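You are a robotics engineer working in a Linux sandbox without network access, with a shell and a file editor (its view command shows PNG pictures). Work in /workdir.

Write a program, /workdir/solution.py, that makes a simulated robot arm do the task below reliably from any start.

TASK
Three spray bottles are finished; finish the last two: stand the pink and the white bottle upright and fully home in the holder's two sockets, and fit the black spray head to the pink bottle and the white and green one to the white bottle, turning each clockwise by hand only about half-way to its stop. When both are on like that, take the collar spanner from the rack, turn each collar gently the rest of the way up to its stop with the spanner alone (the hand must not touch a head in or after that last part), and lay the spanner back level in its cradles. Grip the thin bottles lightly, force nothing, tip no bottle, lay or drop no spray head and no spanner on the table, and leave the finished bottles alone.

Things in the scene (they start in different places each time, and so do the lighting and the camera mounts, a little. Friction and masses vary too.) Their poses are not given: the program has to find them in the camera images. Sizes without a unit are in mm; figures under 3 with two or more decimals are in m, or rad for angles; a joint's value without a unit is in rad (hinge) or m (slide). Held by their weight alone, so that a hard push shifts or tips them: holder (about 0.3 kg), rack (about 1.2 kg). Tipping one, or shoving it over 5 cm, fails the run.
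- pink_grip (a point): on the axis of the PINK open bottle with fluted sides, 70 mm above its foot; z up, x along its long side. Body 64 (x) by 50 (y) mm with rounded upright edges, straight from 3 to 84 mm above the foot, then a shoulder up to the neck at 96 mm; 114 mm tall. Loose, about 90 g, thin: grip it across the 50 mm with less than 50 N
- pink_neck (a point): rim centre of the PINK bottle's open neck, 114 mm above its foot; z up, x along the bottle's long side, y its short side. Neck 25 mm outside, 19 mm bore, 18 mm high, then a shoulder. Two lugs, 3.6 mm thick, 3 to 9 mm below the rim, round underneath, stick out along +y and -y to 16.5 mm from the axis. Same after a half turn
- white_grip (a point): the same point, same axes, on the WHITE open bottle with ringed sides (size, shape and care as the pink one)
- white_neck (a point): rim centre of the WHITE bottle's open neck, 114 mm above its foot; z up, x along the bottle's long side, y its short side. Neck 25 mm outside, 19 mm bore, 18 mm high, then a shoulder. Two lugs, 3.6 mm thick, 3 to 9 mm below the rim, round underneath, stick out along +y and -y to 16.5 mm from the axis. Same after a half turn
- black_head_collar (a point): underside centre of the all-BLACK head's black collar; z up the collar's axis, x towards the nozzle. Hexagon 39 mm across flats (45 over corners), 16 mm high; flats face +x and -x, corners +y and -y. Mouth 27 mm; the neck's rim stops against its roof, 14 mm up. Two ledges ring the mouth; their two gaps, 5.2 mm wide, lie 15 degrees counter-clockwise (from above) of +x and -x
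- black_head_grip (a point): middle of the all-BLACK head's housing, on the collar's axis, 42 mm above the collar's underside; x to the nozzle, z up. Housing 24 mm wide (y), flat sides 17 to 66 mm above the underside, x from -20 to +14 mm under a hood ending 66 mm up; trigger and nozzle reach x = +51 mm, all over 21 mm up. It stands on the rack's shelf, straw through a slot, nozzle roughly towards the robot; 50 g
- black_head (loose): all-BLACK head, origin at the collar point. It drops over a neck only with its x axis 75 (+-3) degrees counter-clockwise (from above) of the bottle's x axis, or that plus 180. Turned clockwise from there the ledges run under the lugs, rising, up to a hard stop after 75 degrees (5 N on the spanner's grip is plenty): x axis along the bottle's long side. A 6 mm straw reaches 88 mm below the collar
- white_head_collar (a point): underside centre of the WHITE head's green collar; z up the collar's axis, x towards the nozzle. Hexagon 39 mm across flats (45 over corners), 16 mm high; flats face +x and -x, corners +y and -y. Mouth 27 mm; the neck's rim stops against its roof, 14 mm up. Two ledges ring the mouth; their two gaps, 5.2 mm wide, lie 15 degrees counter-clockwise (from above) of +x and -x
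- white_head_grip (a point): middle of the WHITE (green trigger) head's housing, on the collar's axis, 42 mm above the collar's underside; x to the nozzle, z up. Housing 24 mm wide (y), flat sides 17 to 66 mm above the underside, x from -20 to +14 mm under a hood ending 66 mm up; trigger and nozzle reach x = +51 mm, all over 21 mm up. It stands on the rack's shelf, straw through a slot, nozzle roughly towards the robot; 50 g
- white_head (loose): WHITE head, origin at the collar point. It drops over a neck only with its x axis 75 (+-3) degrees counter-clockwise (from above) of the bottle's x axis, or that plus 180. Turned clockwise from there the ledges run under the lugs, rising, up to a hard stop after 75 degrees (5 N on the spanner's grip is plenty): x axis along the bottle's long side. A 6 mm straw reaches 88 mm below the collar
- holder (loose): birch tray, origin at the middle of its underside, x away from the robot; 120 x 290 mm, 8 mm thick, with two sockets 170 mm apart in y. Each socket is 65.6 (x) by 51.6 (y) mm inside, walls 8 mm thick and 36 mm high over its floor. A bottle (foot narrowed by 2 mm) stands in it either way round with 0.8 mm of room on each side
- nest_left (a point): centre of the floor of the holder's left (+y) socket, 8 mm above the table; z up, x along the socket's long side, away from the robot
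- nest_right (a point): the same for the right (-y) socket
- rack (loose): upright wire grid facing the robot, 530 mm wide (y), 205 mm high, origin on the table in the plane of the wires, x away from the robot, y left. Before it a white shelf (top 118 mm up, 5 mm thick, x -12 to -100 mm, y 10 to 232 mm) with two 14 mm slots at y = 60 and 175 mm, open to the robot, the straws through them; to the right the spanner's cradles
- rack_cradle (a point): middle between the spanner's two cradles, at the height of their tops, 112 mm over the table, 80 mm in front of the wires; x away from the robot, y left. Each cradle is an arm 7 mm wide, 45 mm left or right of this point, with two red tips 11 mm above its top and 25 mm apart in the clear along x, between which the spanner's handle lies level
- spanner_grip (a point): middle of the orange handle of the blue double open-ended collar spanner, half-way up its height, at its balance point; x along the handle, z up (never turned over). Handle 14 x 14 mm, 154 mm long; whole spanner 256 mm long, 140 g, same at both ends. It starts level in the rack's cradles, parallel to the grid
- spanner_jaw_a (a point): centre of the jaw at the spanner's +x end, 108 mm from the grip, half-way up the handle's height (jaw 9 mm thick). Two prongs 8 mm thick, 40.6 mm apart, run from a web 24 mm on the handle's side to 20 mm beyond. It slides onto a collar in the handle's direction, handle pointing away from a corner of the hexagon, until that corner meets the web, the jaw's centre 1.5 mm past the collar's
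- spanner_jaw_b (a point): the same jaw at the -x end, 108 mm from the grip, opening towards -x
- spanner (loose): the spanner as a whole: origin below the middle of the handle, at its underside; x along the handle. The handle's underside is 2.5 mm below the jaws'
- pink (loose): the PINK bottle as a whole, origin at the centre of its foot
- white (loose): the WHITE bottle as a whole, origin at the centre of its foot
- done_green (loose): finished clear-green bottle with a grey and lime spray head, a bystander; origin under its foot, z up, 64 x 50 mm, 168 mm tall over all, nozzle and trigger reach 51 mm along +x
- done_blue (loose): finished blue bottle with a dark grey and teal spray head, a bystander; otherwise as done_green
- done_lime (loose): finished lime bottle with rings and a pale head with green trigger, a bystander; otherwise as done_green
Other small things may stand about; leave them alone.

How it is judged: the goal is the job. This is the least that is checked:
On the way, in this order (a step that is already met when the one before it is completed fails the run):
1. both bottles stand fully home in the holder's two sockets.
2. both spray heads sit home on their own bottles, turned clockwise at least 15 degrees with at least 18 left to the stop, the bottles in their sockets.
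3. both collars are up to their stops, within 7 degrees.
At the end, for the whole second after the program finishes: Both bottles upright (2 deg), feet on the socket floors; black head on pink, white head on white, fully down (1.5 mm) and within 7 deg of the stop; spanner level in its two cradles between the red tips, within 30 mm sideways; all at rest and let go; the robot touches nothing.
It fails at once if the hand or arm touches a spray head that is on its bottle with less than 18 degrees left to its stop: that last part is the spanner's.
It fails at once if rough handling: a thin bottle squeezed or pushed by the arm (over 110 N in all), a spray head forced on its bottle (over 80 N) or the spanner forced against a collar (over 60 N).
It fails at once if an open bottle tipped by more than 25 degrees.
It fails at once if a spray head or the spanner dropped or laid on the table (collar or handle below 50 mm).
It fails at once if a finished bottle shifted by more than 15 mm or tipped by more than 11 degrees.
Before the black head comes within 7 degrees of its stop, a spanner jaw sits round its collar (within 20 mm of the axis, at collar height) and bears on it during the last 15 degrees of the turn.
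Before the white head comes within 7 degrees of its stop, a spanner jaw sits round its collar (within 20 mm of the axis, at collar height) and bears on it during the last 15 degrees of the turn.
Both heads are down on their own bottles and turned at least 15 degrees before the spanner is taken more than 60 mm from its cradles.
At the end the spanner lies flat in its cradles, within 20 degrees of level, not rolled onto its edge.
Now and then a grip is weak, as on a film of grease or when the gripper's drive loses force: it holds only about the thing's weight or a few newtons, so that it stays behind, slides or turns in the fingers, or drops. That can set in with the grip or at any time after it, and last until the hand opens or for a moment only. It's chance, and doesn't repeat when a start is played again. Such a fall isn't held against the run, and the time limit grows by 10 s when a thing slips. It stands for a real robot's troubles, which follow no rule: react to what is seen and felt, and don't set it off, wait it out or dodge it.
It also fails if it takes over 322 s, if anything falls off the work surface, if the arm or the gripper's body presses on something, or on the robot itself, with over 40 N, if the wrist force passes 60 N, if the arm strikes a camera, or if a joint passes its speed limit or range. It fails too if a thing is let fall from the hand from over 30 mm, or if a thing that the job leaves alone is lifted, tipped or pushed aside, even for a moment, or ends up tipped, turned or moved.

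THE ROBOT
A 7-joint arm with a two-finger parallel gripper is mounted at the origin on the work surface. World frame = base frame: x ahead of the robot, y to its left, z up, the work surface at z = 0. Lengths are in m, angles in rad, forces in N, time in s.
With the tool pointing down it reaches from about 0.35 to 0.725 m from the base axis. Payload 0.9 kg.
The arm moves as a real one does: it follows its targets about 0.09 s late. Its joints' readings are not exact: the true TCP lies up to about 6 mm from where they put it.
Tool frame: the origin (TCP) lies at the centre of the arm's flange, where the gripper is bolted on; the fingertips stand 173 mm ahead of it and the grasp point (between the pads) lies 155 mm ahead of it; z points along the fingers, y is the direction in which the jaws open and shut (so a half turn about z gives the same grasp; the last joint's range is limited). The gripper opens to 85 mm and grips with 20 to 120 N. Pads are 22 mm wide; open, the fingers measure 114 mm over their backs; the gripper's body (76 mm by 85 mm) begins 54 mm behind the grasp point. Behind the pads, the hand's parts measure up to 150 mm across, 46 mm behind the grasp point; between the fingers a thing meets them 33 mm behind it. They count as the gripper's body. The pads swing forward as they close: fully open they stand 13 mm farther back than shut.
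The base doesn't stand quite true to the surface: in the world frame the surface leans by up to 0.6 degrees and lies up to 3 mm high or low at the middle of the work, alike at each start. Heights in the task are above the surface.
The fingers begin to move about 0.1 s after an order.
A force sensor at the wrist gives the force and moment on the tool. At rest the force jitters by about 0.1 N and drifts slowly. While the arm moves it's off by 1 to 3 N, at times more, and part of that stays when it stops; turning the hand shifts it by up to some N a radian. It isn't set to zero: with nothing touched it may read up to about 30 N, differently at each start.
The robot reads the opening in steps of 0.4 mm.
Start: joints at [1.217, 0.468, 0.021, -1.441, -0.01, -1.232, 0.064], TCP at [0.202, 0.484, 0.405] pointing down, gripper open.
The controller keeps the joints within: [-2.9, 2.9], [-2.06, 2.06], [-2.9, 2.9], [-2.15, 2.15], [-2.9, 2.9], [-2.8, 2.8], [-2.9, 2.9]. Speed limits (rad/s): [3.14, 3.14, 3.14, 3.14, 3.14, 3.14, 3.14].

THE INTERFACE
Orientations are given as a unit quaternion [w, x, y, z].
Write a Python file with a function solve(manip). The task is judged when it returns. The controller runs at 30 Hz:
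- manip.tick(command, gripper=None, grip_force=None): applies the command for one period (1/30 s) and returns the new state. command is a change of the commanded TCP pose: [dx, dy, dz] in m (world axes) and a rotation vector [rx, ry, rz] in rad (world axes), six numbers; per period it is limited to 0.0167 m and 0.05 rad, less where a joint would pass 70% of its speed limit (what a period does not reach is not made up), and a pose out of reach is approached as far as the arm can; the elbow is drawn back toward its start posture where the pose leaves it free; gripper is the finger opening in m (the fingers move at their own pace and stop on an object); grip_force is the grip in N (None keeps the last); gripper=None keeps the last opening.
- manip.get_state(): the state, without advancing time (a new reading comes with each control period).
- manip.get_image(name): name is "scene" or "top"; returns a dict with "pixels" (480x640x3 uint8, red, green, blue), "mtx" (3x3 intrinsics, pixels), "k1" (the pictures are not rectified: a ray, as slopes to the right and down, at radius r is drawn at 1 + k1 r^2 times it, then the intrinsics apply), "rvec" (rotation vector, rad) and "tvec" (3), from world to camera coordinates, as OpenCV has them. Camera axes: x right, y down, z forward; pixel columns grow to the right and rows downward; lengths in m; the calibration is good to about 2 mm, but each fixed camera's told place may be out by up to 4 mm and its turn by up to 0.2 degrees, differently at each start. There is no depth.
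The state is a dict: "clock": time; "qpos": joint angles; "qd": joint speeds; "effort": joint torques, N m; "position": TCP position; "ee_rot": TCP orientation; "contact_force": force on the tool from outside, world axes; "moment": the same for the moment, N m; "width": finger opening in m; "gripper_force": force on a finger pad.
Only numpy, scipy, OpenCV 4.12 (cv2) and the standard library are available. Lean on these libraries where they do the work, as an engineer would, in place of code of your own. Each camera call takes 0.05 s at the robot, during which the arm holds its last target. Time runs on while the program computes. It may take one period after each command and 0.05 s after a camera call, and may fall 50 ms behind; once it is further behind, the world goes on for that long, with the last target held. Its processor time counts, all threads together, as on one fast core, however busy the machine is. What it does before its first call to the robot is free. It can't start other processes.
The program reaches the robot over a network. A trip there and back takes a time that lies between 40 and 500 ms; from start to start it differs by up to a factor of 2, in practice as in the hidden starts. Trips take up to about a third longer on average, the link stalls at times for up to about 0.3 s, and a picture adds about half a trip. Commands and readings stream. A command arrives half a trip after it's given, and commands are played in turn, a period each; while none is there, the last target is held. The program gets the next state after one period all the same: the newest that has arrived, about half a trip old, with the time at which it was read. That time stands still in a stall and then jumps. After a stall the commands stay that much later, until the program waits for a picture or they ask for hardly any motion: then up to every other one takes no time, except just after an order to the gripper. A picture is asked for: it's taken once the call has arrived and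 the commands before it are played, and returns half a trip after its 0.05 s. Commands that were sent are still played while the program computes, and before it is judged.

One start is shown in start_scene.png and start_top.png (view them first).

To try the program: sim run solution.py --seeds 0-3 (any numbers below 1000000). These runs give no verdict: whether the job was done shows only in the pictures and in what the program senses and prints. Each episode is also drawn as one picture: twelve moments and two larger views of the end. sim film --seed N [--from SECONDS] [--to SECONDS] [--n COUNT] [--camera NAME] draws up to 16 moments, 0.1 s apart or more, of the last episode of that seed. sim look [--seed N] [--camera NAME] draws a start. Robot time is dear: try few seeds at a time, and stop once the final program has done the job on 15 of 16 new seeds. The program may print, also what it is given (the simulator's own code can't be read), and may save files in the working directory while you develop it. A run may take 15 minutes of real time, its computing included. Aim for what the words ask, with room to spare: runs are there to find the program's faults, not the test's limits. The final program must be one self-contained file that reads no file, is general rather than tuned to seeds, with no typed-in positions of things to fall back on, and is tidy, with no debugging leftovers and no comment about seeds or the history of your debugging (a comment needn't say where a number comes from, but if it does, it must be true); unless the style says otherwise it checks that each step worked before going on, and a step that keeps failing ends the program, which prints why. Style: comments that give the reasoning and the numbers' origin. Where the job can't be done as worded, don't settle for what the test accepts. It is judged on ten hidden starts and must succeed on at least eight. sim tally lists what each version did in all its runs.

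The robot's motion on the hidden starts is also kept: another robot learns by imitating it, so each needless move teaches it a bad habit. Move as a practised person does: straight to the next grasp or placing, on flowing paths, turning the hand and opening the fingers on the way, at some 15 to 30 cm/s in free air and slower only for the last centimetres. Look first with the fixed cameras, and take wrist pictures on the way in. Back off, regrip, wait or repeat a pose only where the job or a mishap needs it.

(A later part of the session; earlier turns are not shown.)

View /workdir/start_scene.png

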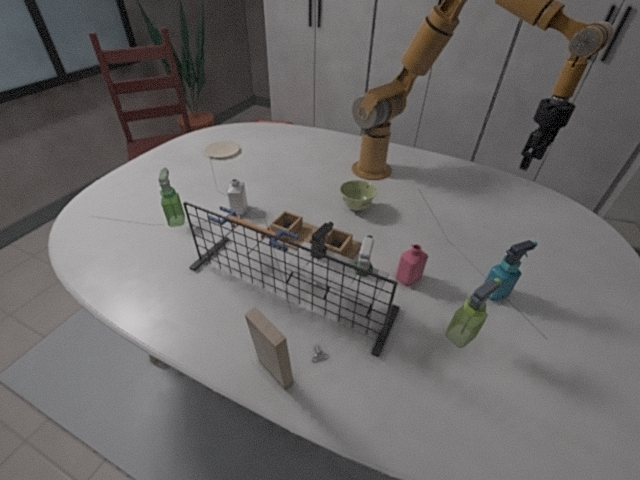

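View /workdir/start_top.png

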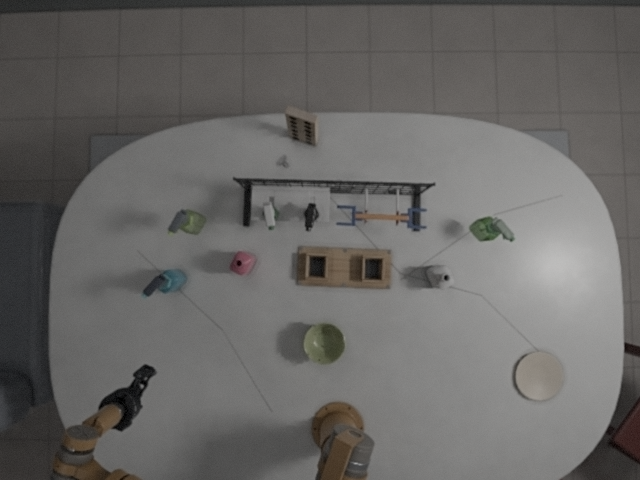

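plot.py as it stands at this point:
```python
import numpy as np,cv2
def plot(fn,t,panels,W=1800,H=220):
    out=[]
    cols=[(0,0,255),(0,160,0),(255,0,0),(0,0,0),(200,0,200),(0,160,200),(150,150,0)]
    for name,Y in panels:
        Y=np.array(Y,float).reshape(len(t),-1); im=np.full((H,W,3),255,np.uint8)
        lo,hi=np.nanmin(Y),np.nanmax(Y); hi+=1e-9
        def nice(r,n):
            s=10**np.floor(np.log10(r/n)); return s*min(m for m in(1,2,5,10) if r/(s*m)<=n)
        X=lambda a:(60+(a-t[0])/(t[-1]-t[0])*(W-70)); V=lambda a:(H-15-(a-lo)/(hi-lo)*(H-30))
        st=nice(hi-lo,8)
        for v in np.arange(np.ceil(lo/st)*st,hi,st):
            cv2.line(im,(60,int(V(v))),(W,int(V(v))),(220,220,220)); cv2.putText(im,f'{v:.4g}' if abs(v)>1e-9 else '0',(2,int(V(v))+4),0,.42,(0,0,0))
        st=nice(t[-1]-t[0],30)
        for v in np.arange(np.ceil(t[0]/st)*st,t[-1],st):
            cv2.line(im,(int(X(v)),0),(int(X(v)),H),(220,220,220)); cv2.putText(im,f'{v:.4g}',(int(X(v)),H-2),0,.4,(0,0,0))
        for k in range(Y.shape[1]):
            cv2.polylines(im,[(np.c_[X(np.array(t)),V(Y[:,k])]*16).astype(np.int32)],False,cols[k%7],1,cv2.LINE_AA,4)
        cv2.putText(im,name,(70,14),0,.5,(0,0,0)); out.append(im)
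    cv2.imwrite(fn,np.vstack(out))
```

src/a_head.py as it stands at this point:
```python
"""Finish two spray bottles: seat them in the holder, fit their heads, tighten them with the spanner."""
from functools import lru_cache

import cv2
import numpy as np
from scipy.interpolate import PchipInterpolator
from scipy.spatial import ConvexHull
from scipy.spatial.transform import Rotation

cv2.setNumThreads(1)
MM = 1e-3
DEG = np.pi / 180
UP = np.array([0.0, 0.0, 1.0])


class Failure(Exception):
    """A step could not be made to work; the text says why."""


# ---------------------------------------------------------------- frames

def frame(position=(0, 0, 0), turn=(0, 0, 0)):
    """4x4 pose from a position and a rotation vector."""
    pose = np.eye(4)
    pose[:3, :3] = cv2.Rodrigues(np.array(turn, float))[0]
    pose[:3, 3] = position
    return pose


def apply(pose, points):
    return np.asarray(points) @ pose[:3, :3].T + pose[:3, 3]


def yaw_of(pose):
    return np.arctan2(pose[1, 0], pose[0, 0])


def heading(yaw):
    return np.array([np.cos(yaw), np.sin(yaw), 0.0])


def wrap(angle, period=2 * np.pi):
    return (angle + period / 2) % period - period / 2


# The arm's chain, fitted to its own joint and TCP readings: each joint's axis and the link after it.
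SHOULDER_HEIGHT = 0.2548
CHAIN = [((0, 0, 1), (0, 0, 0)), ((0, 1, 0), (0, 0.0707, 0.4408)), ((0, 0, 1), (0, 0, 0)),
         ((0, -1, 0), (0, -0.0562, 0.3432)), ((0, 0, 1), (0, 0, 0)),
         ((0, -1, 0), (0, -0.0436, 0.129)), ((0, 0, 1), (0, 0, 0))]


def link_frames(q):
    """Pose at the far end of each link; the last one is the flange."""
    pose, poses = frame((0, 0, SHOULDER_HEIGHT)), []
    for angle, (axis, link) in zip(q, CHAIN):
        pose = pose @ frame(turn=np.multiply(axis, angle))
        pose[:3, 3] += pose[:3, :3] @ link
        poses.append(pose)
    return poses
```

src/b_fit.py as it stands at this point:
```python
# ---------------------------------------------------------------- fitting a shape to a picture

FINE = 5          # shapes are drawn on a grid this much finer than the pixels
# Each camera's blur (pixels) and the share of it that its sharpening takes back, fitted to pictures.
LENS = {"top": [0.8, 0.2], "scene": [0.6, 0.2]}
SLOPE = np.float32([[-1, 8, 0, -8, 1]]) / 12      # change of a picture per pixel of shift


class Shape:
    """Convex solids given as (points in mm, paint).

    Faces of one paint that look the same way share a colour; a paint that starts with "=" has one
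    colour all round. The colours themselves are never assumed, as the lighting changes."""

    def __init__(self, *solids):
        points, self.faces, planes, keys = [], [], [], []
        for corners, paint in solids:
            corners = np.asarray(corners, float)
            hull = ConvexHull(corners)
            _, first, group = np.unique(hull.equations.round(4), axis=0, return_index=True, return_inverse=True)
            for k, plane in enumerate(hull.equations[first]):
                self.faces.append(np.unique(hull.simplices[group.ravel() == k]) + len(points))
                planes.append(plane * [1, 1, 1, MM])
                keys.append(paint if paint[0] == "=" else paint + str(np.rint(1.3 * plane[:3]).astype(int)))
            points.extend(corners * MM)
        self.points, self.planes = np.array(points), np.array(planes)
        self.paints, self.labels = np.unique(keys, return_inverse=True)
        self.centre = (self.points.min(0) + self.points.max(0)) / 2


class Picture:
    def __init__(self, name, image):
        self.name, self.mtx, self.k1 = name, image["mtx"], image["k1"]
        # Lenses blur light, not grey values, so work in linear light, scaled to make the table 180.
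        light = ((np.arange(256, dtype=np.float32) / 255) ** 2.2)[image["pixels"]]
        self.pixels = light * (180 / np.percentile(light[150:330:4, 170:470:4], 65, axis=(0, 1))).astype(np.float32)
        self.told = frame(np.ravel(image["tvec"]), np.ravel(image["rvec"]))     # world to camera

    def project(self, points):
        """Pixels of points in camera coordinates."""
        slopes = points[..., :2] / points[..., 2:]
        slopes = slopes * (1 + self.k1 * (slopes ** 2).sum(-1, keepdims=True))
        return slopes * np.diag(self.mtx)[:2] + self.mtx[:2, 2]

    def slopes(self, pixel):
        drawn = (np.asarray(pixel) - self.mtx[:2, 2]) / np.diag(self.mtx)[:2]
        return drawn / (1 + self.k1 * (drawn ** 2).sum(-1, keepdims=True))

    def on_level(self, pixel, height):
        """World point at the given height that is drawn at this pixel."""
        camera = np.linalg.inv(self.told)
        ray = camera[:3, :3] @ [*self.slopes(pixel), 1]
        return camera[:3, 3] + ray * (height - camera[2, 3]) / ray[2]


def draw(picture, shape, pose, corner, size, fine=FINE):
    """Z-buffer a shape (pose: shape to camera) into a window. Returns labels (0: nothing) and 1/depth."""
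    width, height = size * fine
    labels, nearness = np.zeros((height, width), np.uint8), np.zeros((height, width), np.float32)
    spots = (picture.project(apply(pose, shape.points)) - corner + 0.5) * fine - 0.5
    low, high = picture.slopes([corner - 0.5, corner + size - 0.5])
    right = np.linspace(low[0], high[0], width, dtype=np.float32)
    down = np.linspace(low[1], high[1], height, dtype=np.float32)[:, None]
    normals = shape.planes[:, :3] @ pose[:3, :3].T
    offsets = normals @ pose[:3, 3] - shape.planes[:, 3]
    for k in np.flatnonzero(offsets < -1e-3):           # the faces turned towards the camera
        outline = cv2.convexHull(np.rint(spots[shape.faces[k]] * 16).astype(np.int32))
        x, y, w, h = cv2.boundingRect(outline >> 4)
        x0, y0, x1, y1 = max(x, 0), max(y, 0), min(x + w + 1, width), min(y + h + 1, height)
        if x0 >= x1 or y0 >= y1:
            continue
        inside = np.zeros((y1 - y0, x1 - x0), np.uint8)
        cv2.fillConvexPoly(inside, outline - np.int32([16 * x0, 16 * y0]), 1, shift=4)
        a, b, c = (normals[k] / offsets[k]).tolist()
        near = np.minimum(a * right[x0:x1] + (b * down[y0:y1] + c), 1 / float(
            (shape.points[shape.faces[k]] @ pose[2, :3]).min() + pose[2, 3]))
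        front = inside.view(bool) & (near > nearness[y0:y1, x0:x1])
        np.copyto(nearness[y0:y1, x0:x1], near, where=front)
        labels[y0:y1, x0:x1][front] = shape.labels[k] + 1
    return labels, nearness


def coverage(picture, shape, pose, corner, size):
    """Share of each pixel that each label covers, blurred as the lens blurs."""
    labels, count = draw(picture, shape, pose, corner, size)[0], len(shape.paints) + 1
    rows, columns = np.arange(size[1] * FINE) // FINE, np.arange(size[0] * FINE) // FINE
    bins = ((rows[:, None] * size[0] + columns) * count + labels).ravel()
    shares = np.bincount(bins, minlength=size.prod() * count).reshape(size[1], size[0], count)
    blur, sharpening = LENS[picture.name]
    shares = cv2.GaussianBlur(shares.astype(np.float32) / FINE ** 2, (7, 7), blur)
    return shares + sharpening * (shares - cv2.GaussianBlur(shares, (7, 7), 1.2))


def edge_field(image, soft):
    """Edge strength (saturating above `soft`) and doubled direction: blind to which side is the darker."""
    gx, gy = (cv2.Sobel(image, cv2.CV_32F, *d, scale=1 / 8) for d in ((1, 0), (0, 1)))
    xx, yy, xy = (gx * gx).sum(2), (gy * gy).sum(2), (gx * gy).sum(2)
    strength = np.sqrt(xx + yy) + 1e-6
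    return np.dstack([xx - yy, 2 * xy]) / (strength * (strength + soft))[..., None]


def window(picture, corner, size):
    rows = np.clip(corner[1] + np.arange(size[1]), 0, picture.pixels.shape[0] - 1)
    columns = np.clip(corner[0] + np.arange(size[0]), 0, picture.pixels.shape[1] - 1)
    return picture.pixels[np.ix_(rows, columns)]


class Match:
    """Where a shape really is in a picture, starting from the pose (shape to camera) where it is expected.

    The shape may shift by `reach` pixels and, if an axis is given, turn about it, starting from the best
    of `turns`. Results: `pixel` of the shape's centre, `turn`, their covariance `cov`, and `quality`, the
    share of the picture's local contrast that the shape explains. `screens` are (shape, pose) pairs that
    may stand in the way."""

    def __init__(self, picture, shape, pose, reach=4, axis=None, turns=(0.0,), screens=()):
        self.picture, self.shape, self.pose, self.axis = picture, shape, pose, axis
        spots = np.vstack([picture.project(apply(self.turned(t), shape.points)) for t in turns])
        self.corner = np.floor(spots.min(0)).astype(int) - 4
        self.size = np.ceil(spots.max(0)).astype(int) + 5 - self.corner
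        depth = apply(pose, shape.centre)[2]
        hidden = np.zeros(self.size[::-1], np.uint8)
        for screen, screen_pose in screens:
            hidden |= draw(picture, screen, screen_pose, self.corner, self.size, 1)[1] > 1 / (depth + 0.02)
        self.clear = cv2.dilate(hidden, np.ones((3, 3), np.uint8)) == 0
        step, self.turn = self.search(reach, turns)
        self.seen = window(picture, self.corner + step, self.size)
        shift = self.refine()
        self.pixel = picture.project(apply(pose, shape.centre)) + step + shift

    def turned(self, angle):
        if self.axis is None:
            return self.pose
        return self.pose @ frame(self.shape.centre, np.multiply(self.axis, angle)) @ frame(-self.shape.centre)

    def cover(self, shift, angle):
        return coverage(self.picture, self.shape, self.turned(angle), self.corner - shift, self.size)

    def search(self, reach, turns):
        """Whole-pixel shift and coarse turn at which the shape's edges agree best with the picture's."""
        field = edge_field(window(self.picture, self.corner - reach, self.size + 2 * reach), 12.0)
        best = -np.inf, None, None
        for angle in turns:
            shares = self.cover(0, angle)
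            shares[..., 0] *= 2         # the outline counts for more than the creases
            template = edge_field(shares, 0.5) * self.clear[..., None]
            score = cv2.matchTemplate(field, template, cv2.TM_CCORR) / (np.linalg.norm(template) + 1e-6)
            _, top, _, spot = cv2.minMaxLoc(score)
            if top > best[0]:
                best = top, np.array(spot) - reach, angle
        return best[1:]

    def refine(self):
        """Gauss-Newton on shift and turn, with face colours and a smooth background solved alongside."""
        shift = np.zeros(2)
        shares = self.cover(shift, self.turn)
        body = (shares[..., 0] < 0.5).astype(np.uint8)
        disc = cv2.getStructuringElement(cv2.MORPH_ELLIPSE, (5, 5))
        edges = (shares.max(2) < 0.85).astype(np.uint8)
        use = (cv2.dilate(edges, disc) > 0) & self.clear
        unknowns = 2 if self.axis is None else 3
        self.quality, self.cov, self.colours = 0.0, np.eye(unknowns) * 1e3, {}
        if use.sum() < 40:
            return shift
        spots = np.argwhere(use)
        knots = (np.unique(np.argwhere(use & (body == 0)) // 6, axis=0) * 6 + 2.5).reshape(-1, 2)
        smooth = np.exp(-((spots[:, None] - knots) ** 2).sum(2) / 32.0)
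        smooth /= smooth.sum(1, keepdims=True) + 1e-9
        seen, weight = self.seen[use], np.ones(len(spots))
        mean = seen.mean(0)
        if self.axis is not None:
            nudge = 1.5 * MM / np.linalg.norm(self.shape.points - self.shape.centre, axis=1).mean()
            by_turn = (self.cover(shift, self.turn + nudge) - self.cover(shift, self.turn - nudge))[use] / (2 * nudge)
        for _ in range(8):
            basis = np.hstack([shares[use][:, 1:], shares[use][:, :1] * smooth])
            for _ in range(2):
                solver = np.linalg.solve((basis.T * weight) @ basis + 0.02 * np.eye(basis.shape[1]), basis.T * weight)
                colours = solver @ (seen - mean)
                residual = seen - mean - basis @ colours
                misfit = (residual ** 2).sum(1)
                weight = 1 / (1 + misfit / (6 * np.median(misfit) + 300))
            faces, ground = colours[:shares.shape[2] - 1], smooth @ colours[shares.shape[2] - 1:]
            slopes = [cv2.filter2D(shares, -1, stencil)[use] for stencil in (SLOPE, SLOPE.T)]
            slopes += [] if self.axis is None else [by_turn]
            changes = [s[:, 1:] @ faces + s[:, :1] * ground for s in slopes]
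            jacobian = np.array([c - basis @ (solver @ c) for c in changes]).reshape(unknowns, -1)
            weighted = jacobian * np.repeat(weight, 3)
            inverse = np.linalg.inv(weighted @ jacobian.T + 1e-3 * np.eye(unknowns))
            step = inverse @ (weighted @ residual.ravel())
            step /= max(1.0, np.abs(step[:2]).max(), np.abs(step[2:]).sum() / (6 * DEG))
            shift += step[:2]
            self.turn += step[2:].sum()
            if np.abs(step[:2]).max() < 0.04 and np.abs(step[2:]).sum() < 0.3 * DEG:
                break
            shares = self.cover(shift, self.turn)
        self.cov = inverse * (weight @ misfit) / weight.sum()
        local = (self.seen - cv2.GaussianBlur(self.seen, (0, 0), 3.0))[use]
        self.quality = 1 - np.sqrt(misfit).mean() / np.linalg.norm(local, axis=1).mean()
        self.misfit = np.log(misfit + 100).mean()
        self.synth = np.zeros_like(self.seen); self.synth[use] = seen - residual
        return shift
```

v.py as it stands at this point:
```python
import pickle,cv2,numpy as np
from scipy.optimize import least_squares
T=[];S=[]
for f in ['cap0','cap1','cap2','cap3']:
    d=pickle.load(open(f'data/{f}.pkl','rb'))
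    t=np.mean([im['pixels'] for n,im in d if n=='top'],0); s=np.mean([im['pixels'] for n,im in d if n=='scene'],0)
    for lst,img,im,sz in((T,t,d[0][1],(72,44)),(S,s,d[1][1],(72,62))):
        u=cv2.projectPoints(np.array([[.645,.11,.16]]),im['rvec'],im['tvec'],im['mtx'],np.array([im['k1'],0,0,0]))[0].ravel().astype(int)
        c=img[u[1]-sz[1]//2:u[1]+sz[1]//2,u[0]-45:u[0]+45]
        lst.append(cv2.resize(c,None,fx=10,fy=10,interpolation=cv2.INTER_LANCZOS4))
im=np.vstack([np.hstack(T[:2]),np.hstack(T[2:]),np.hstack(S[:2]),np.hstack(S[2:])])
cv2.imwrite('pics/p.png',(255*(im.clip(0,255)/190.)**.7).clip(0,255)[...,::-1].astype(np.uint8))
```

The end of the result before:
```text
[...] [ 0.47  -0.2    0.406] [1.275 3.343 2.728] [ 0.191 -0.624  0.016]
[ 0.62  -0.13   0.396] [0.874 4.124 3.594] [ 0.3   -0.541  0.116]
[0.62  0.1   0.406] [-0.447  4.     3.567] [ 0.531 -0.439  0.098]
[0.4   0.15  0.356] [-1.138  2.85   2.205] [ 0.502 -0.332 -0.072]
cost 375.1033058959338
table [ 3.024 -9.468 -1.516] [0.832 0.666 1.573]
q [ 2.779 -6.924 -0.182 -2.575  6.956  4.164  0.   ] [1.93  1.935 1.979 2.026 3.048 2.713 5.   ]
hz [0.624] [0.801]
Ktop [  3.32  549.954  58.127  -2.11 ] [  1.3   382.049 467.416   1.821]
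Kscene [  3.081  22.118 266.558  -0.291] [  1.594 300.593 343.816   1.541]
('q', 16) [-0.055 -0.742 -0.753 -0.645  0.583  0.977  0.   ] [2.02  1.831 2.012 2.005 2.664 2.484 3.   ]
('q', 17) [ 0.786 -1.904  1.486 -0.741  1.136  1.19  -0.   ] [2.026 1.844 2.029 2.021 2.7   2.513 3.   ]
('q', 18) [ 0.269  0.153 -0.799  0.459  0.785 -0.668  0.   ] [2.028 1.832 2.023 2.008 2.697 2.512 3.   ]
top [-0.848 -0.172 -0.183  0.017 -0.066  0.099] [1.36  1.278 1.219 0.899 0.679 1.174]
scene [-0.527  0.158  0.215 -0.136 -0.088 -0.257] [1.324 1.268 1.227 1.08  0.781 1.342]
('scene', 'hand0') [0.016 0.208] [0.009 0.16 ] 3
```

```bash
cd /workdir; python3 - <<'E'
s=open('src/a_head.py').read()
s=s.replace("from scipy.interpolate import PchipInterpolator\n","").replace("from scipy.spatial.transform import Rotation\n","")
s=s.replace('''def yaw_of(pose):
    return np.arctan2(pose[1, 0], pose[0, 0])
''','''def inverse(pose):
    return np.linalg.inv(pose)


def turn_of(pose):
    """Rotation vector of a pose that is turned by well under half a turn."""
    sines = np.array([pose[2, 1] - pose[1, 2], pose[0, 2] - pose[2, 0], pose[1, 0] - pose[0, 1]]) / 2
    return sines / np.sinc(np.arctan2(np.linalg.norm(sines), (np.trace(pose[:3, :3]) - 1) / 2) / np.pi)


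def pose_from(c):
    """Pose from coordinates (x, y, z, lean about x, lean about y, yaw); the lean is about the thing's own axes."""
    return frame(c[:3], (0, 0, c[5])) @ frame(turn=(c[3], c[4], 0))


def coordinates(pose, near_yaw=0.0):
    yaw = np.arctan2(pose[1, 0] - pose[0, 1], pose[0, 0] + pose[1, 1])
    return np.r_[pose[:3, 3], turn_of(frame(turn=-yaw * UP) @ pose)[:2], near_yaw + wrap(yaw - near_yaw)]


def level(position, yaw):
    return frame(position, yaw * UP)


def yaw_of(pose):
    return coordinates(pose)[5]
''')
s+='''GRIP = frame((0, 0, 0.155), (0, np.pi, 0))      # from the flange to the grasp point, z up, jaws along y


'''
open('src/a_head.py','w').write(s)
s=open('src/b_fit.py').read()
s=s.replace("inverse = np.linalg.inv(weighted","spread = np.linalg.inv(weighted").replace("step = inverse @","step = spread @").replace("self.cov = inverse *","self.cov = spread *")
open('src/b_fit.py','w').write(s)
E
cat > src/e_world.py <<'E'
# ---------------------------------------------------------------- what is known of the cell

class Belief:
    """Extended Kalman filter over named groups of numbers."""

    def __init__(self):
        self.mean, self.cov, self.slots = np.zeros(0), np.zeros((0, 0)), {}

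    def __getitem__(self, name):
        return self.mean[self.slots[name]]

    def reset(self, name, mean, sigma):
        if name not in self.slots:
            self.slots[name] = len(self.mean) + np.arange(len(mean))
            self.mean, self.cov = np.pad(self.mean, (0, len(mean))), np.pad(self.cov, (0, len(mean)))
        self.assign(name, lambda _: np.array(mean, float), [], sigma)

    def loosen(self, name, sigma):
        self.cov[self.slots[name], self.slots[name]] += np.square(sigma)

    def linearise(self, function, names):
        value = function(self)
        jacobian = np.zeros((len(value), len(self.mean)))
        for k in (k for name in names for k in self.slots[name]):
            self.mean[k] += 1e-6
            jacobian[:, k] = (function(self) - value) / 1e-6
            self.mean[k] -= 1e-6
        return value, jacobian

    def assign(self, name, function, names, sigma):
        """Replace a group by a function of the named groups, give or take sigma."""
        change = np.eye(len(self.mean))
        self.mean[self.slots[name]], change[self.slots[name]] = self.linearise(function, names)
        self.cov = change @ self.cov @ change.T
        self.loosen(name, sigma)

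    def fuse(self, function, names, measured, noise, gate=4.5):
        """Take in a measurement, unless it lies more than `gate` standard deviations from the expected."""
        expected, jacobian = self.linearise(function, names)
        weight = np.linalg.inv(jacobian @ self.cov @ jacobian.T + noise)
        surprise = measured - expected
        self.last = surprise, np.sqrt(surprise @ weight @ surprise)
        if surprise @ weight @ surprise > gate ** 2:
            return False
        gain = self.cov @ jacobian.T @ weight
        self.mean += gain @ surprise
        self.cov -= gain @ jacobian @ self.cov
        self.cov = (self.cov + self.cov.T) / 2
        return True


# Calibration that is alike at every start, from a joint fit of many pictures of the hand and the things.
JOINT_OFFSETS = np.array([3.1, -7.7, -0.3, -2.7, 7.7, 4.5, 0.0]) * 1e-3
TABLE = 0.0031, -0.0095, -0.0015        # height at TABLE_MIDDLE, lean about x, lean about y
TABLE_MIDDLE = np.array([0.5, 0.0, 0.0])
FOCAL_ERROR = 0.003


def spread(across, height, lean, yaw):
    """Standard deviations of pose coordinates, from mm and degrees."""
    return np.array([across * MM, across * MM, height * MM, lean * DEG, lean * DEG, yaw * DEG])


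class World:
    """Poses of the hand and the things over the table, estimated together with the cameras' and joints' errors.

    The fits have about 1 mm of room while cameras and arm are out by several; seeing hand and things in the
    same pictures makes those errors cancel."""

    def __init__(self):
        self.belief, self.shapes, self.held = Belief(), {}, None
        self.belief.reset("joints", JOINT_OFFSETS, 1e-3)
        self.belief.reset("table", TABLE, [0.7 * MM, 1e-3, 1.5e-3])
        for camera in LENS:
            self.belief.reset(camera, [0] * 6 + [FOCAL_ERROR], [2 * MM] * 3 + [0.1 * DEG] * 3 + [0.0015])

    def table(self):
        height, *lean = self.belief["table"]
        return frame(TABLE_MIDDLE + height * UP, (*lean, 0)) @ frame(-TABLE_MIDDLE)

    def links(self, q):
        table = inverse(self.table())
        return [table @ link for link in link_frames(q + self.belief["joints"])]

    def hand(self, q):
        return inverse(self.table()) @ link_frames(q + self.belief["joints"])[-1] @ GRIP

    def pose(self, name, q=None):
        """Pose over the table of the flange ("hand") or a thing; the hand and what it holds need the joints."""
        if name == "hand":
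            return self.hand(q) @ inverse(GRIP)
        own = pose_from(self.belief[name])
        return self.hand(q) @ own if name == self.held else own

    def in_hand(self):
        return pose_from(self.belief[self.held])

    def view(self, picture):
        """From the table's frame to the camera's; a longer focal length draws like a squeeze in depth."""
        error = self.belief[picture.name]
        return frame(error[:3], error[3:6]) @ picture.told @ self.table()

    def pixel(self, picture, point):
        return picture.project(apply(self.view(picture), point) * [1, 1, 1 - self.belief[picture.name][6]])

    def put(self, name, shape, position, yaw, sigma):
        self.shapes[name] = shape
        self.belief.reset(name, [*position, 0, 0, yaw], sigma)

    def grasp(self, name, q):
        """The pads centre and square the thing between them; along them and in height it stays where it was."""
        yaw = np.pi * round(yaw_of(inverse(self.hand(q)) @ self.pose(name)) / np.pi)

        def gripped(_):
            x, _, z, _, pitch, _ = coordinates(inverse(self.hand(q)) @ self.pose(name))
            return np.array([x, 0, z, 0, pitch, yaw])
        self.belief.assign(name, gripped, [name, "joints", "table"], np.r_[0.3 * MM, 0.15 * MM, 0.3 * MM, 0.2 * DEG, 0.4 * DEG, 0.3 * DEG])
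        self.held = name

    def release(self, q, height, sigma):
        """The held thing settles level at the given height."""
        name, yaw = self.held, yaw_of(self.pose(self.held, q))

        def settled(_):
            return coordinates(self.pose(name, q), yaw) * [1, 1, 0, 0, 0, 1] + [0, 0, height, 0, 0, 0]
        self.belief.assign(name, settled, [name, "joints", "table"], sigma)
        self.held = None

    def touched(self, q, height):
        """The held thing is felt to stand at this height, which ties the arm's heights to the table."""
        self.belief.fuse(lambda _: self.pose(self.held, q)[2:3, 3], [self.held, "joints", "table"],
                         [height], np.eye(1) * (0.4 * MM) ** 2)

    def match(self, picture, name, state, reach=3, turns=(0.0,)):
        """Fit one shape to a picture. Held things can only turn about the jaws' axis, standing ones about z."""
        q, view = state["qpos"], self.view(picture)
        links = self.links(q)
        shapes = {**self.shapes, "hand": hand_shape(round(state["width"] / MM))}
        screens = [(shape, view @ self.pose(other, q)) for other, shape in shapes.items() if other != name]
        screens += [(FOREARM, view @ links[4]), (LAST_LINK, view @ links[6]), (UPPER_ARM, view @ links[2])]
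        axis = None if name == "hand" else np.array([0.0, 1.0, 0.0]) if name == self.held else UP
        match = Match(picture, shapes[name], view @ self.pose(name, q), reach, axis, turns, screens)
        match.start = self.pose(name, q)
        return match

    def fuse(self, match, name, state, gate=4.5):
        """Take in a fit if it is a good one. Its own error estimate leaves out the shapes' flaws, hence the margins."""
        picture, q = match.picture, state["qpos"]
        self.belief.last = np.zeros(2), -1
        if match.quality < 0.2 or np.trace(match.cov[:2, :2]) > 0.25 ** 2:
            return False
        size = len(match.cov)

        def expected(_):
            pose = self.pose(name, q)
            turn = [] if match.axis is None else [turn_of(inverse(match.start) @ pose) @ match.axis]
            return np.r_[self.pixel(picture, apply(pose, match.shape.centre)), turn]
        names = [picture.name, "table"] + ["joints"] * (name in ("hand", self.held)) + [name] * (name != "hand")
        floor = 0.22 if (name, picture.name) == ("hand", "top") else 0.12
        noise = 12 * match.cov + np.diag(np.square([floor, floor, 0.3 * DEG][:size]))
        return self.belief.fuse(expected, names, np.r_[match.pixel, match.turn][:size], noise, gate)

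    def see(self, picture, name, state, reach=3):
        return self.fuse(self.match(picture, name, state, reach), name, state)


E
cat > src/f_arm.py <<'E'
# ---------------------------------------------------------------- moving

PERIOD = 1 / 30
FAST, TURN_SPEED = 0.27, 1.1        # m/s and rad/s in free air


class Arm:
    """Moves the hand in the table's frame, making up for the joints' errors as the world estimates them."""

    def __init__(self, manip, world):
        self.manip, self.world = manip, world
        self.state = manip.get_state()
        self.history = [self.state]
        self.opening, self.grip_force = None, None
        self.zero = np.zeros(6)
        self.resync()

    @property
    def q(self):
        return self.state["qpos"]

    def resync(self):
        """At rest and out of contact, the commanded flange pose is the measured one."""
        self.command = link_frames(self.q)[-1]

    def tick(self, change=np.zeros(6)):
        self.state = self.manip.tick(change, self.opening, self.grip_force)
        if self.state["clock"] > self.history[-1]["clock"]:
            self.history = self.history[-60:] + [self.state]

    def wait(self, seconds):
        for _ in range(round(seconds / PERIOD)):
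            self.tick()

    def settle(self):
        """Wait until the readings show the last command played and the arm at rest."""
        for count in range(45):
            self.tick()
            if count >= 8 and np.abs(self.state["qd"]).max() < 0.02 and np.linalg.norm(
                    self.state["position"] - self.history[-3]["position"]) < 0.15 * MM:
                return

    def error(self):
        """(shift, rotation) from the flange pose that the joints report to the true one, in the robot's frame."""
        told, true = link_frames(self.q)[-1], link_frames(self.q + self.world.belief["joints"])[-1]
        return true[:3, 3] - told[:3, 3], true[:3, :3] @ told[:3, :3].T

    def target(self, tool=np.eye(4)):
        """Where the commands so far put the grasp point, or a frame `tool` fixed to it."""
        shift, rotation = self.error()
        flange = frame(self.command[:3, 3] + shift)
        flange[:3, :3] = rotation @ self.command[:3, :3]
        return inverse(self.world.table()) @ flange @ GRIP @ tool

    def step(self, pose, tool=np.eye(4)):
        shift, rotation = self.error()
        flange = self.world.table() @ pose @ inverse(GRIP @ tool)
        flange[:3, 3] -= shift
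        flange[:3, :3] = rotation.T @ flange[:3, :3]
        change = np.r_[flange[:3, 3] - self.command[:3, 3], turn_of(flange @ inverse(self.command))]
        self.command = flange
        self.tick(change)

    def move(self, *legs, tool=np.eye(4), smooth=0.4, stop=None, opening=None):
        """One flowing motion through legs of (pose, speed[, turn speed]), corners rounded over `smooth` seconds.

        Ends early, returning False, once stop() is true. `opening` is (leg, width): set the fingers from that leg on."""
        points, times = [coordinates(self.target(tool))], [0.0]
        for pose, speed, *turn_speed in legs:
            points.append(coordinates(pose, points[-1][5]))
            change = points[-1] - points[-2]
            times.append(times[-1] + max(np.linalg.norm(change[:3]) / speed, 1e-3,
                                         np.linalg.norm(change[3:]) / (turn_speed or [TURN_SPEED])[0]))
        kernel = np.hanning(round(smooth / PERIOD) + 2)[1:-1]
        clock = np.arange(2 - len(kernel), np.ceil(times[-1] / PERIOD) + len(kernel)) * PERIOD
        path = [np.convolve(np.interp(clock, times, c), kernel / kernel.sum(), "valid") for c in np.transpose(points)]
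        for count, point in enumerate(np.transpose(path)):
            if opening and count * PERIOD - smooth / 2 >= times[opening[0]]:
                self.opening = opening[1]
            self.step(pose_from(point), tool)
            if stop and stop():
                return False
        return True

    def wrench(self, count=3):
        """Mean force and moment of the last readings, less the zero."""
        return np.mean([np.r_[s["contact_force"], s["moment"]] for s in self.history[-count:]], axis=0) - self.zero

    def tare(self):
        self.zero = self.zero + self.wrench(4)

    def picture(self, name):
        picture = Picture(name, self.manip.get_image(name))
        self.state = self.manip.get_state()
        if self.state["clock"] > self.history[-1]["clock"]:
            self.history.append(self.state)
        return picture


E
sed -i 's/^LAST_LINK = .*/&\nUPPER_ARM = Shape(rod((0, -30, -400), (0, -30, 0), 60), rod((0, -110, 0), (0, 50, 0), 62))/' src/c_shapes.py
cat > src/g_task.py <<'E'
# ---------------------------------------------------------------- the job
def raised(pose, height):
    return frame(height * UP) @ pose


class Job:
    def __init__(self, manip):
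        self.world = World()
        self.arm = Arm(manip, self.world)

    def look(self, cameras, names, rest=0.2):
        arm, world = self.arm, self.world
        arm.wait(rest)
        pictures = [arm.picture(c) for c in cameras]
        for picture in pictures[::-1]:
            for name in names:
                world.see(picture, name, arm.state)
        return pictures

    def survey(self):
        arm, world = self.arm, self.world
        top, scene = arm.picture("top"), arm.picture("scene")
        loose = spread(20, 0.2, 0.1, 20)

        def place(name, shape, position, yaw, reach, turns):
            world.put(name, shape, position, yaw, loose * [1, 1, 1, 1, 1, 4])
            match = world.match(top, name, arm.state, reach, turns)
            world.fuse(match, name, arm.state)
            world.belief.reset(name, world.belief[name], loose)
            if not world.see(top, name, arm.state, 1):
                raise Failure(f"{name} not found")
        place("holder", HOLDER, *spot_holder(top), 4, (0.0,))
        place("spanner", SPANNER, *spot_spanner(top, CRADLE_TOP), 4, (0.0,))
        spanner = world.pose("spanner")
        for name, feet in spot_bottles(top).items():
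            feet = [f for f in feet if apply(inverse(spanner), f)[1] > 0.06]
            place(name, BOTTLE, feet[0], 0.0, 3, np.arange(-60, 61, 12) * DEG)
        slots = [apply(spanner, (d, 0, SHELF_TOP - CRADLE_TOP)) for d in SLOTS_FROM_CRADLE]
        def brightness(slot):
            return window(top, world.pixel(top, slot + (-0.01, 0, 0.066)).astype(int) - 2, np.array([5, 5])).mean()
        for name, slot in zip(("black head", "white head"), sorted(slots, key=brightness)):
            place(name, HEAD, slot, yaw_of(spanner) + np.pi / 2, 6, np.arange(-24, 25, 8) * DEG)
        for name in list(world.shapes):
            world.see(scene, name, arm.state, 6)
        for picture in (scene, top):
            world.see(picture, "hand", arm.state, 4)
        self.cradle = world.pose("spanner")

    def nearest(self, pose):
        """The pose or its half turn, whichever the hand reaches sooner."""
        return pose if np.cos(yaw_of(pose) - yaw_of(self.arm.target())) > 0 else pose @ level((0, 0, 0), np.pi)

    def pick(self, name, height, width, force, clear, others):
        arm, world = self.arm, self.world
        grip = self.nearest(world.pose(name) @ frame(height * UP))
        here = arm.target()
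        legs = [(raised(here, clear - here[2, 3]), FAST)] if here[2, 3] < clear else []
        arm.move(*legs, (raised(grip, clear - grip[2, 3]), FAST), (raised(grip, 0.02), 0.2), (grip, 0.08), opening=(len(legs), width + 0.022))
        arm.wait(0.1)
        arm.opening, arm.grip_force = width - 0.008, force
        arm.wait(0.4)
        top, scene = arm.picture("top"), arm.picture("scene")
        q = arm.q
        world.see(scene, "hand", arm.state); world.see(top, "hand", arm.state)
        world.grasp(name, q)
        for o in others:
            world.see(top, o, arm.state)
        note('gripped', name, arm.state['width'], arm.state['gripper_force'], world.belief[name] * 1e3)

    def press(self, pose, tool, speed, force):
        arm = self.arm
        return not arm.move((pose, speed), tool=tool, smooth=0.1, stop=lambda: arm.wrench(2)[2] > force)

    def seat(self, name, side):
        arm, world = self.arm, self.world
        self.pick(name, 0.068, 0.050, 35, 0.165, ["holder"] + self.seated)
        tool = world.in_hand()
        def socket(): return world.pose("holder") @ frame((0, side * 0.085, SOCKET_FLOOR))
        here = arm.target(tool)
        arm.move((raised(here, 0.062), 0.2), (raised(socket(), 0.056), FAST), (raised(socket(), 0.042), 0.1), tool=tool)
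        self.look(["scene"], ["hand", name, "holder"]); arm.resync()
        tool = world.in_hand()
        arm.wait(0.1); arm.tare()
        note('hover', coordinates(inverse(socket()) @ arm.target(tool)) * 1e3)
        stop = lambda: arm.wrench(2)[2] > 3
        ok = arm.move((raised(socket(), 0.038), 0.03), (raised(socket(), 0.030), 0.01), (raised(socket(), 0.003), 0.04), (raised(socket(), -0.004), 0.006), tool=tool, smooth=0.2, stop=stop)
        note('stopped', ok, coordinates(inverse(socket()) @ world.pose(name, arm.q)) * 1e3, arm.wrench())
        arm.settle()
        note('settled', coordinates(inverse(socket()) @ world.pose(name, arm.q)) * 1e3, coordinates(inverse(socket()) @ arm.target(tool)) * 1e3, arm.wrench())
        if world.pose(name, arm.q)[2, 3] > 0.012: raise Failure('jam')
        world.release(arm.q, SOCKET_FLOOR, spread(0.5, 0.2, 0.2, 0.7))
        for n in ["holder"] + self.seated: world.belief.loosen(n, spread(0.7, 0, 0, 0.3))
        arm.opening = 0.070
        arm.wait(0.25)
        self.seated.append(name)

    def fit(self, name, bottle):
        arm, world = self.arm, self.world
        self.pick(name, 0.042, 0.024, 50, 0.22, ["holder"] + self.seated)
        tool = world.in_hand()
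        def home(left=75):
            b = world.pose(bottle)
            return level(apply(b, (0, 0, 0.100)), wrap(yaw_of(b), np.pi) + np.pi + left * DEG)
        here = arm.target(tool)
        arm.move((raised(here, 0.108), 0.2), (raised(home(), 0.12), FAST), (raised(home(), 0.11), 0.1), tool=tool)
        self.look(["top", "scene"], ["hand", name, bottle]); arm.resync()
        tool = world.in_hand()
        arm.wait(0.1); arm.tare()
        note('hover', coordinates(inverse(home()) @ arm.target(tool)) * 1e3, world.belief[name] * 1e3)
        stop = lambda: arm.wrench(2)[2] > 3
        ok = arm.move((raised(home(), 0.095), 0.04), (raised(home(), 0.02), 0.12), (raised(home(), 0.016), 0.02), (raised(home(), -0.004), 0.008), tool=tool, smooth=0.3, stop=stop)
        note('stopped', ok, coordinates(inverse(home()) @ world.pose(name, arm.q)) * 1e3, arm.wrench())
        arm.settle()
        note('settled', coordinates(inverse(home()) @ world.pose(name, arm.q)) * 1e3, coordinates(inverse(home()) @ arm.target(tool)) * 1e3, arm.wrench())
        if world.pose(name, arm.q)[2, 3] > 0.111: raise Failure('jam')
        z = world.pose(name, arm.q)[2, 3] - 0.108
        arm.move((raised(home(), z), 0.02), (raised(home(37), z), 0.02, 0.6), tool=tool)
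        arm.settle()
        note('turned', coordinates(inverse(home(0)) @ world.pose(name, arm.q)) * 1e3, arm.wrench())
        world.release(arm.q, 0.108, spread(0.6, 0.3, 0.2, 1))
        world.belief.loosen(bottle, spread(0.6, 0, 0, 1))
        self.seated.append(name)
        arm.opening = 0.046
        arm.wait(0.25)

    def tighten(self, name, bottle, end):
        arm, world = self.arm, self.world
        def left(): return wrap(yaw_of(world.pose(name)) - yaw_of(world.pose(bottle)), np.pi)
        def jaw(out, turned=0.0, aside=0.0):
            h = world.pose(name)
            return level(h[:3, 3] + 0.008 * UP, yaw_of(h) + end * DEG - turned) @ frame((out, aside, 0))
        def jaw_tool():
            # frame at the jaw, x along the handle away from it
            s = arm.target(world.in_hand())
            flip = np.cos(yaw_of(s) - yaw_of(jaw(0))) < 0
            return world.in_hand() @ level((0, 0, 0.007), np.pi * flip) @ frame((-0.108, 0, 0))
        tool = jaw_tool(); flip = coordinates(inverse(world.in_hand()) @ tool)
        out = 0.075 if abs(end) < 60 else 0.045
        here = arm.target()
        arm.move((raised(here, 0.2 - here[2, 3]), 0.2), (raised(jaw(out) @ inverse(tool), 0.085), FAST), (jaw(out) @ inverse(tool), 0.15))
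        self.look(["top", "scene"], ["hand", "spanner", name, bottle, "holder"]); arm.resync()
        tool = world.in_hand() @ pose_from(flip)
        arm.wait(0.1); arm.tare()
        note('standoff', coordinates(inverse(jaw(0)) @ arm.target(tool)) * 1e3, world.belief['spanner'] * 1e3, left() / DEG)
        stop = lambda: np.linalg.norm(arm.wrench(2)[:3]) > 6
        ok = arm.move((jaw(0.036), 0.1), (jaw(0.024), 0.02), (jaw(0.001), 0.04), tool=tool, smooth=0.3, stop=stop)
        arm.settle()
        note('on', ok, arm.wrench())
        if not ok: raise Failure('jam')
        L = left()
        ok = arm.move((jaw(0.001, L - 3 * DEG), 0.02, 0.45), (jaw(0.001, L + 13 * DEG), 0.02, 0.1), tool=tool, smooth=0.3, stop=lambda: abs(arm.wrench(2)[5]) > 0.8)
        arm.settle()
        note('turned', ok, arm.wrench())
        arm.move((jaw(0.001, L + 3 * DEG), 0.02, 0.3), (jaw(0.038, L + 3 * DEG), 0.06), (jaw(0.062, L + 3 * DEG, 0.025) if abs(end) < 60 else jaw(0.042, L + 3 * DEG), 0.1), tool=tool, smooth=0.3)
        world.belief.assign(name, lambda b: b[name] - [0, 0, 0, 0, 0, L], [name], spread(3, 0, 0, 5))
        for n in ["holder"] + self.seated: world.belief.loosen(n, spread(3, 0, 0, 3))

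    def run(self):
        arm, world = self.arm, self.world
        self.seated = []
        self.survey()
        left, right = sorted(("pink", "white"), key=lambda n: -world.pose(n)[1, 3])
        self.seat(left, 1); self.seat(right, -1)
        heads = {"pink": "black head", "white": "white head"}
        self.fit(heads[right], right); self.fit(heads[left], left)
        self.pick("spanner", 0.007, 0.014, 80, 0.22, ["holder"] + self.seated)
        self.cradle = world.pose("spanner", arm.q)
        self.tighten(heads[right], right, 30); self.tighten(heads[left], left, -90)
        tool = world.in_hand()
        here = arm.target(tool)
        cradle = self.cradle if np.cos(yaw_of(self.cradle) - yaw_of(here)) > 0 else self.cradle @ level((0, 0, 0), np.pi)
        arm.move((raised(here, 0.195 - here[2, 3]), 0.2), (raised(cradle, 0.085), FAST), (raised(cradle, 0.018), 0.15), tool=tool)
        self.look(["top", "scene"], ["hand", "spanner"] + self.seated); arm.resync()
        tool = world.in_hand()
        arm.wait(0.1); arm.tare()
        ok = arm.move((raised(cradle, 0.003), 0.03), (raised(cradle, -0.004), 0.006), tool=tool, smooth=0.2, stop=lambda: arm.wrench(2)[2] > 2)
        arm.settle()
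        note('laid', ok, coordinates(inverse(cradle) @ world.pose('spanner', arm.q)) * 1e3, arm.wrench())
        world.release(arm.q, CRADLE_TOP, spread(1, 0.3, 0.2, 1))
        arm.opening = 0.034
        arm.wait(0.25)
        arm.move((raised(arm.target(), 0.1), 0.2))
        self.look(["top", "scene"], ["spanner", "holder"] + self.seated)
        for b, h in heads.items():
            note(b, wrap(yaw_of(world.pose(h)) - yaw_of(world.pose(b)), np.pi) / DEG, wrap(yaw_of(world.pose(h)) - yaw_of(world.pose('holder')), np.pi) / DEG)


def solve(manip):
    try:
        Job(manip).run()
    except Failure as failure:
        print("stopped:", failure)
E
cat > hooks.py <<'E'

# ======== dev hooks
import pickle as _pk, time as _tm, traceback as _tb
np.set_printoptions(precision=2,suppress=True,linewidth=200)
_L={'states':[],'pics':[],'notes':[],'fits':[]};_M=[None]
def note(*a):
    t=_M[0].get_state()['clock'];s=' '.join(('%.4g'%x if isinstance(x,float) else str(x)) for x in a)
    _L['notes'].append((t,s));print('%.1f'%t,s)
class _Rec:
    def __init__(s,m): s.m=m
    def get_state(s): return s.m.get_state()
    def tick(s,c,g=None,f=None):
        r=s.m.tick(c,g,f);_L['states'].append((np.array(c),g,r));return r
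    def get_image(s,n):
        im=s.m.get_image(n);_L['pics'].append((n,im,s.m.get_state()));return im
_fuse=World.fuse
def _f(self,m,name,state,*a,**k):
    ok=_fuse(self,m,name,state,*a,**k);su,d=self.belief.last
    su=su/np.array([1,1,DEG])[:len(su)]
    _L['fits'].append(dict(t=state['clock'],cam=m.picture.name,name=name,ok=ok,q=m.quality,su=su,d=d,sd=np.sqrt(np.diag(m.cov)),seen=m.seen,synth=getattr(m,'synth',m.seen*0),pixel=m.pixel,start=m.start,turn=m.turn,held=self.held,npic=len(_L['pics']),state=state,centre=m.shape.centre))
    return ok
World.fuse=_f
_solve=solve
def solve(manip):
    _M[0]=manip
    try: _solve(_Rec(manip))
    except Exception: print(_tb.format_exc())
    import hashlib
    key=hashlib.md5(np.array(_L['pics'][0][1]['tvec']).tobytes()).hexdigest()[:4]
    i=0
    while True:
        try: f=open(f'data/r{i}.pkl','xb');break
        except FileExistsError: i+=1
    _pk.dump(_L,f);f.close();print('log',i,key)
E
cat > build.sh <<'E'
cat src/[a-g]_*.py hooks.py > dev.py
E
cat > show.py <<'E'
import pickle,sys,numpy as np,cv2
from plot import plot
np.set_printoptions(precision=2,suppress=True,linewidth=200)
L=pickle.load(open(f'data/r{sys.argv[2]}.pkl','rb'));a=[float(x) for x in sys.argv[3:]]
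t0,t1=(a+[0,999])[:2] if len(a)!=1 else (a[0],999)
def sheet(T,fn,W=1900):
    out=np.zeros((9000,W,3),np.uint8);x=y=h=0
    for t in T:
        t=t[:,:W]
        if x+t.shape[1]>W: x=0;y+=h+4;h=0
        out[y:y+t.shape[0],x:x+t.shape[1]]=t;x+=t.shape[1]+4;h=max(h,t.shape[0])
    cv2.imwrite(fn,out[:y+h,:,::-1])
if sys.argv[1]=='f':
    S=[s for s in L['states'] if t0<=s[2]['clock']<=t1];g=lambda k:np.array([s[2][k] for s in S]);t=g('clock')
    P=g('position');v=np.linalg.norm([s[0][:3] for s in S],axis=1)*30
    plot('pics/p.png',t,[('xy',(P-P[-1])[:,:2]*1e3),('z',P[:,2]*1e3),('v',v),('F',g('contact_force')-g('contact_force')[0]),('M',g('moment')-g('moment')[0]),('w',g('width')*1e3),('gf',g('gripper_force'))],H=190)
if sys.argv[1] in'mt':
    T=[]
    for f in L['fits']:
        if t0<=f['t']<=t1:
            print('%.1f %-5s %-10s %d q%.2f d%.1f'%(f['t'],f['cam'],f['name'],f['ok'],f['q'],f['d']),f['su'],f['sd']/np.array([1,1,.01745])[:len(f['sd'])])
            im=np.hstack([f['seen'],f['synth']]);z=3 if im.shape[1]>110 else 4
            im=cv2.resize((255*(im.clip(0,260)/260)**.5).astype(np.uint8),None,fx=z,fy=z,interpolation=cv2.INTER_NEAREST)
            cv2.putText(im,'%.0f %s'%(f['t'],f['name']),(2,12),0,.45,(255,0,0));T.append(im)
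    if sys.argv[1]=='m':sheet(T,'pics/p.png')
if sys.argv[1]=='i':
    T=[]
    for n,im,s in L['pics']:
        if t0<=s['clock']<=t1:
            c=im['pixels'][130:340,190:500] if n=='top' else im['pixels'][110:320,190:500]
            c=cv2.resize((255*(c/210.).clip(0,1)**.8).astype(np.uint8),None,fx=2,fy=2,interpolation=cv2.INTER_CUBIC);cv2.putText(c,'%.1f'%s['clock'],(2,16),0,.6,(255,0,0));T.append(c)
    sheet(T,'pics/p.png')
E
sh build.sh; sim run dev.py --seeds 0
```

```text
seed 0: ran (10.96 s, 0.93 s of it while the program computed)
  peaks (forces smoothed over 0.04 s; joint_speed as a share of its limit): {'wrist_N': 48.7, 'joint_speed': 0.15}
  printed:
    5.2 gripped pink 0.04961 36.99 [ -0.1    0.   -68.38   0.     0.82   0.  ]
    7.6 hover [-0.05  0.09 42.45  0.6  -4.56  1.36]
    8.9 stopped False [ 0.38 -0.53 30.85 -0.58 -1.22 -0.48] [-0.87  0.25  2.05  0.02  0.06 -0.01]
    9.4 settled [ 4.04 -0.39 23.09  0.4  -9.62 -2.53] [ 0.04 -0.03 17.97 -0.15 -0.01 -0.08] [-8.58  1.4  33.83  0.11  0.62 -0.32]
    stopped: jam
    log 0 6e19
seed 0 drawn, picture: /workdir/pics/film_20_0.png
1 run
```

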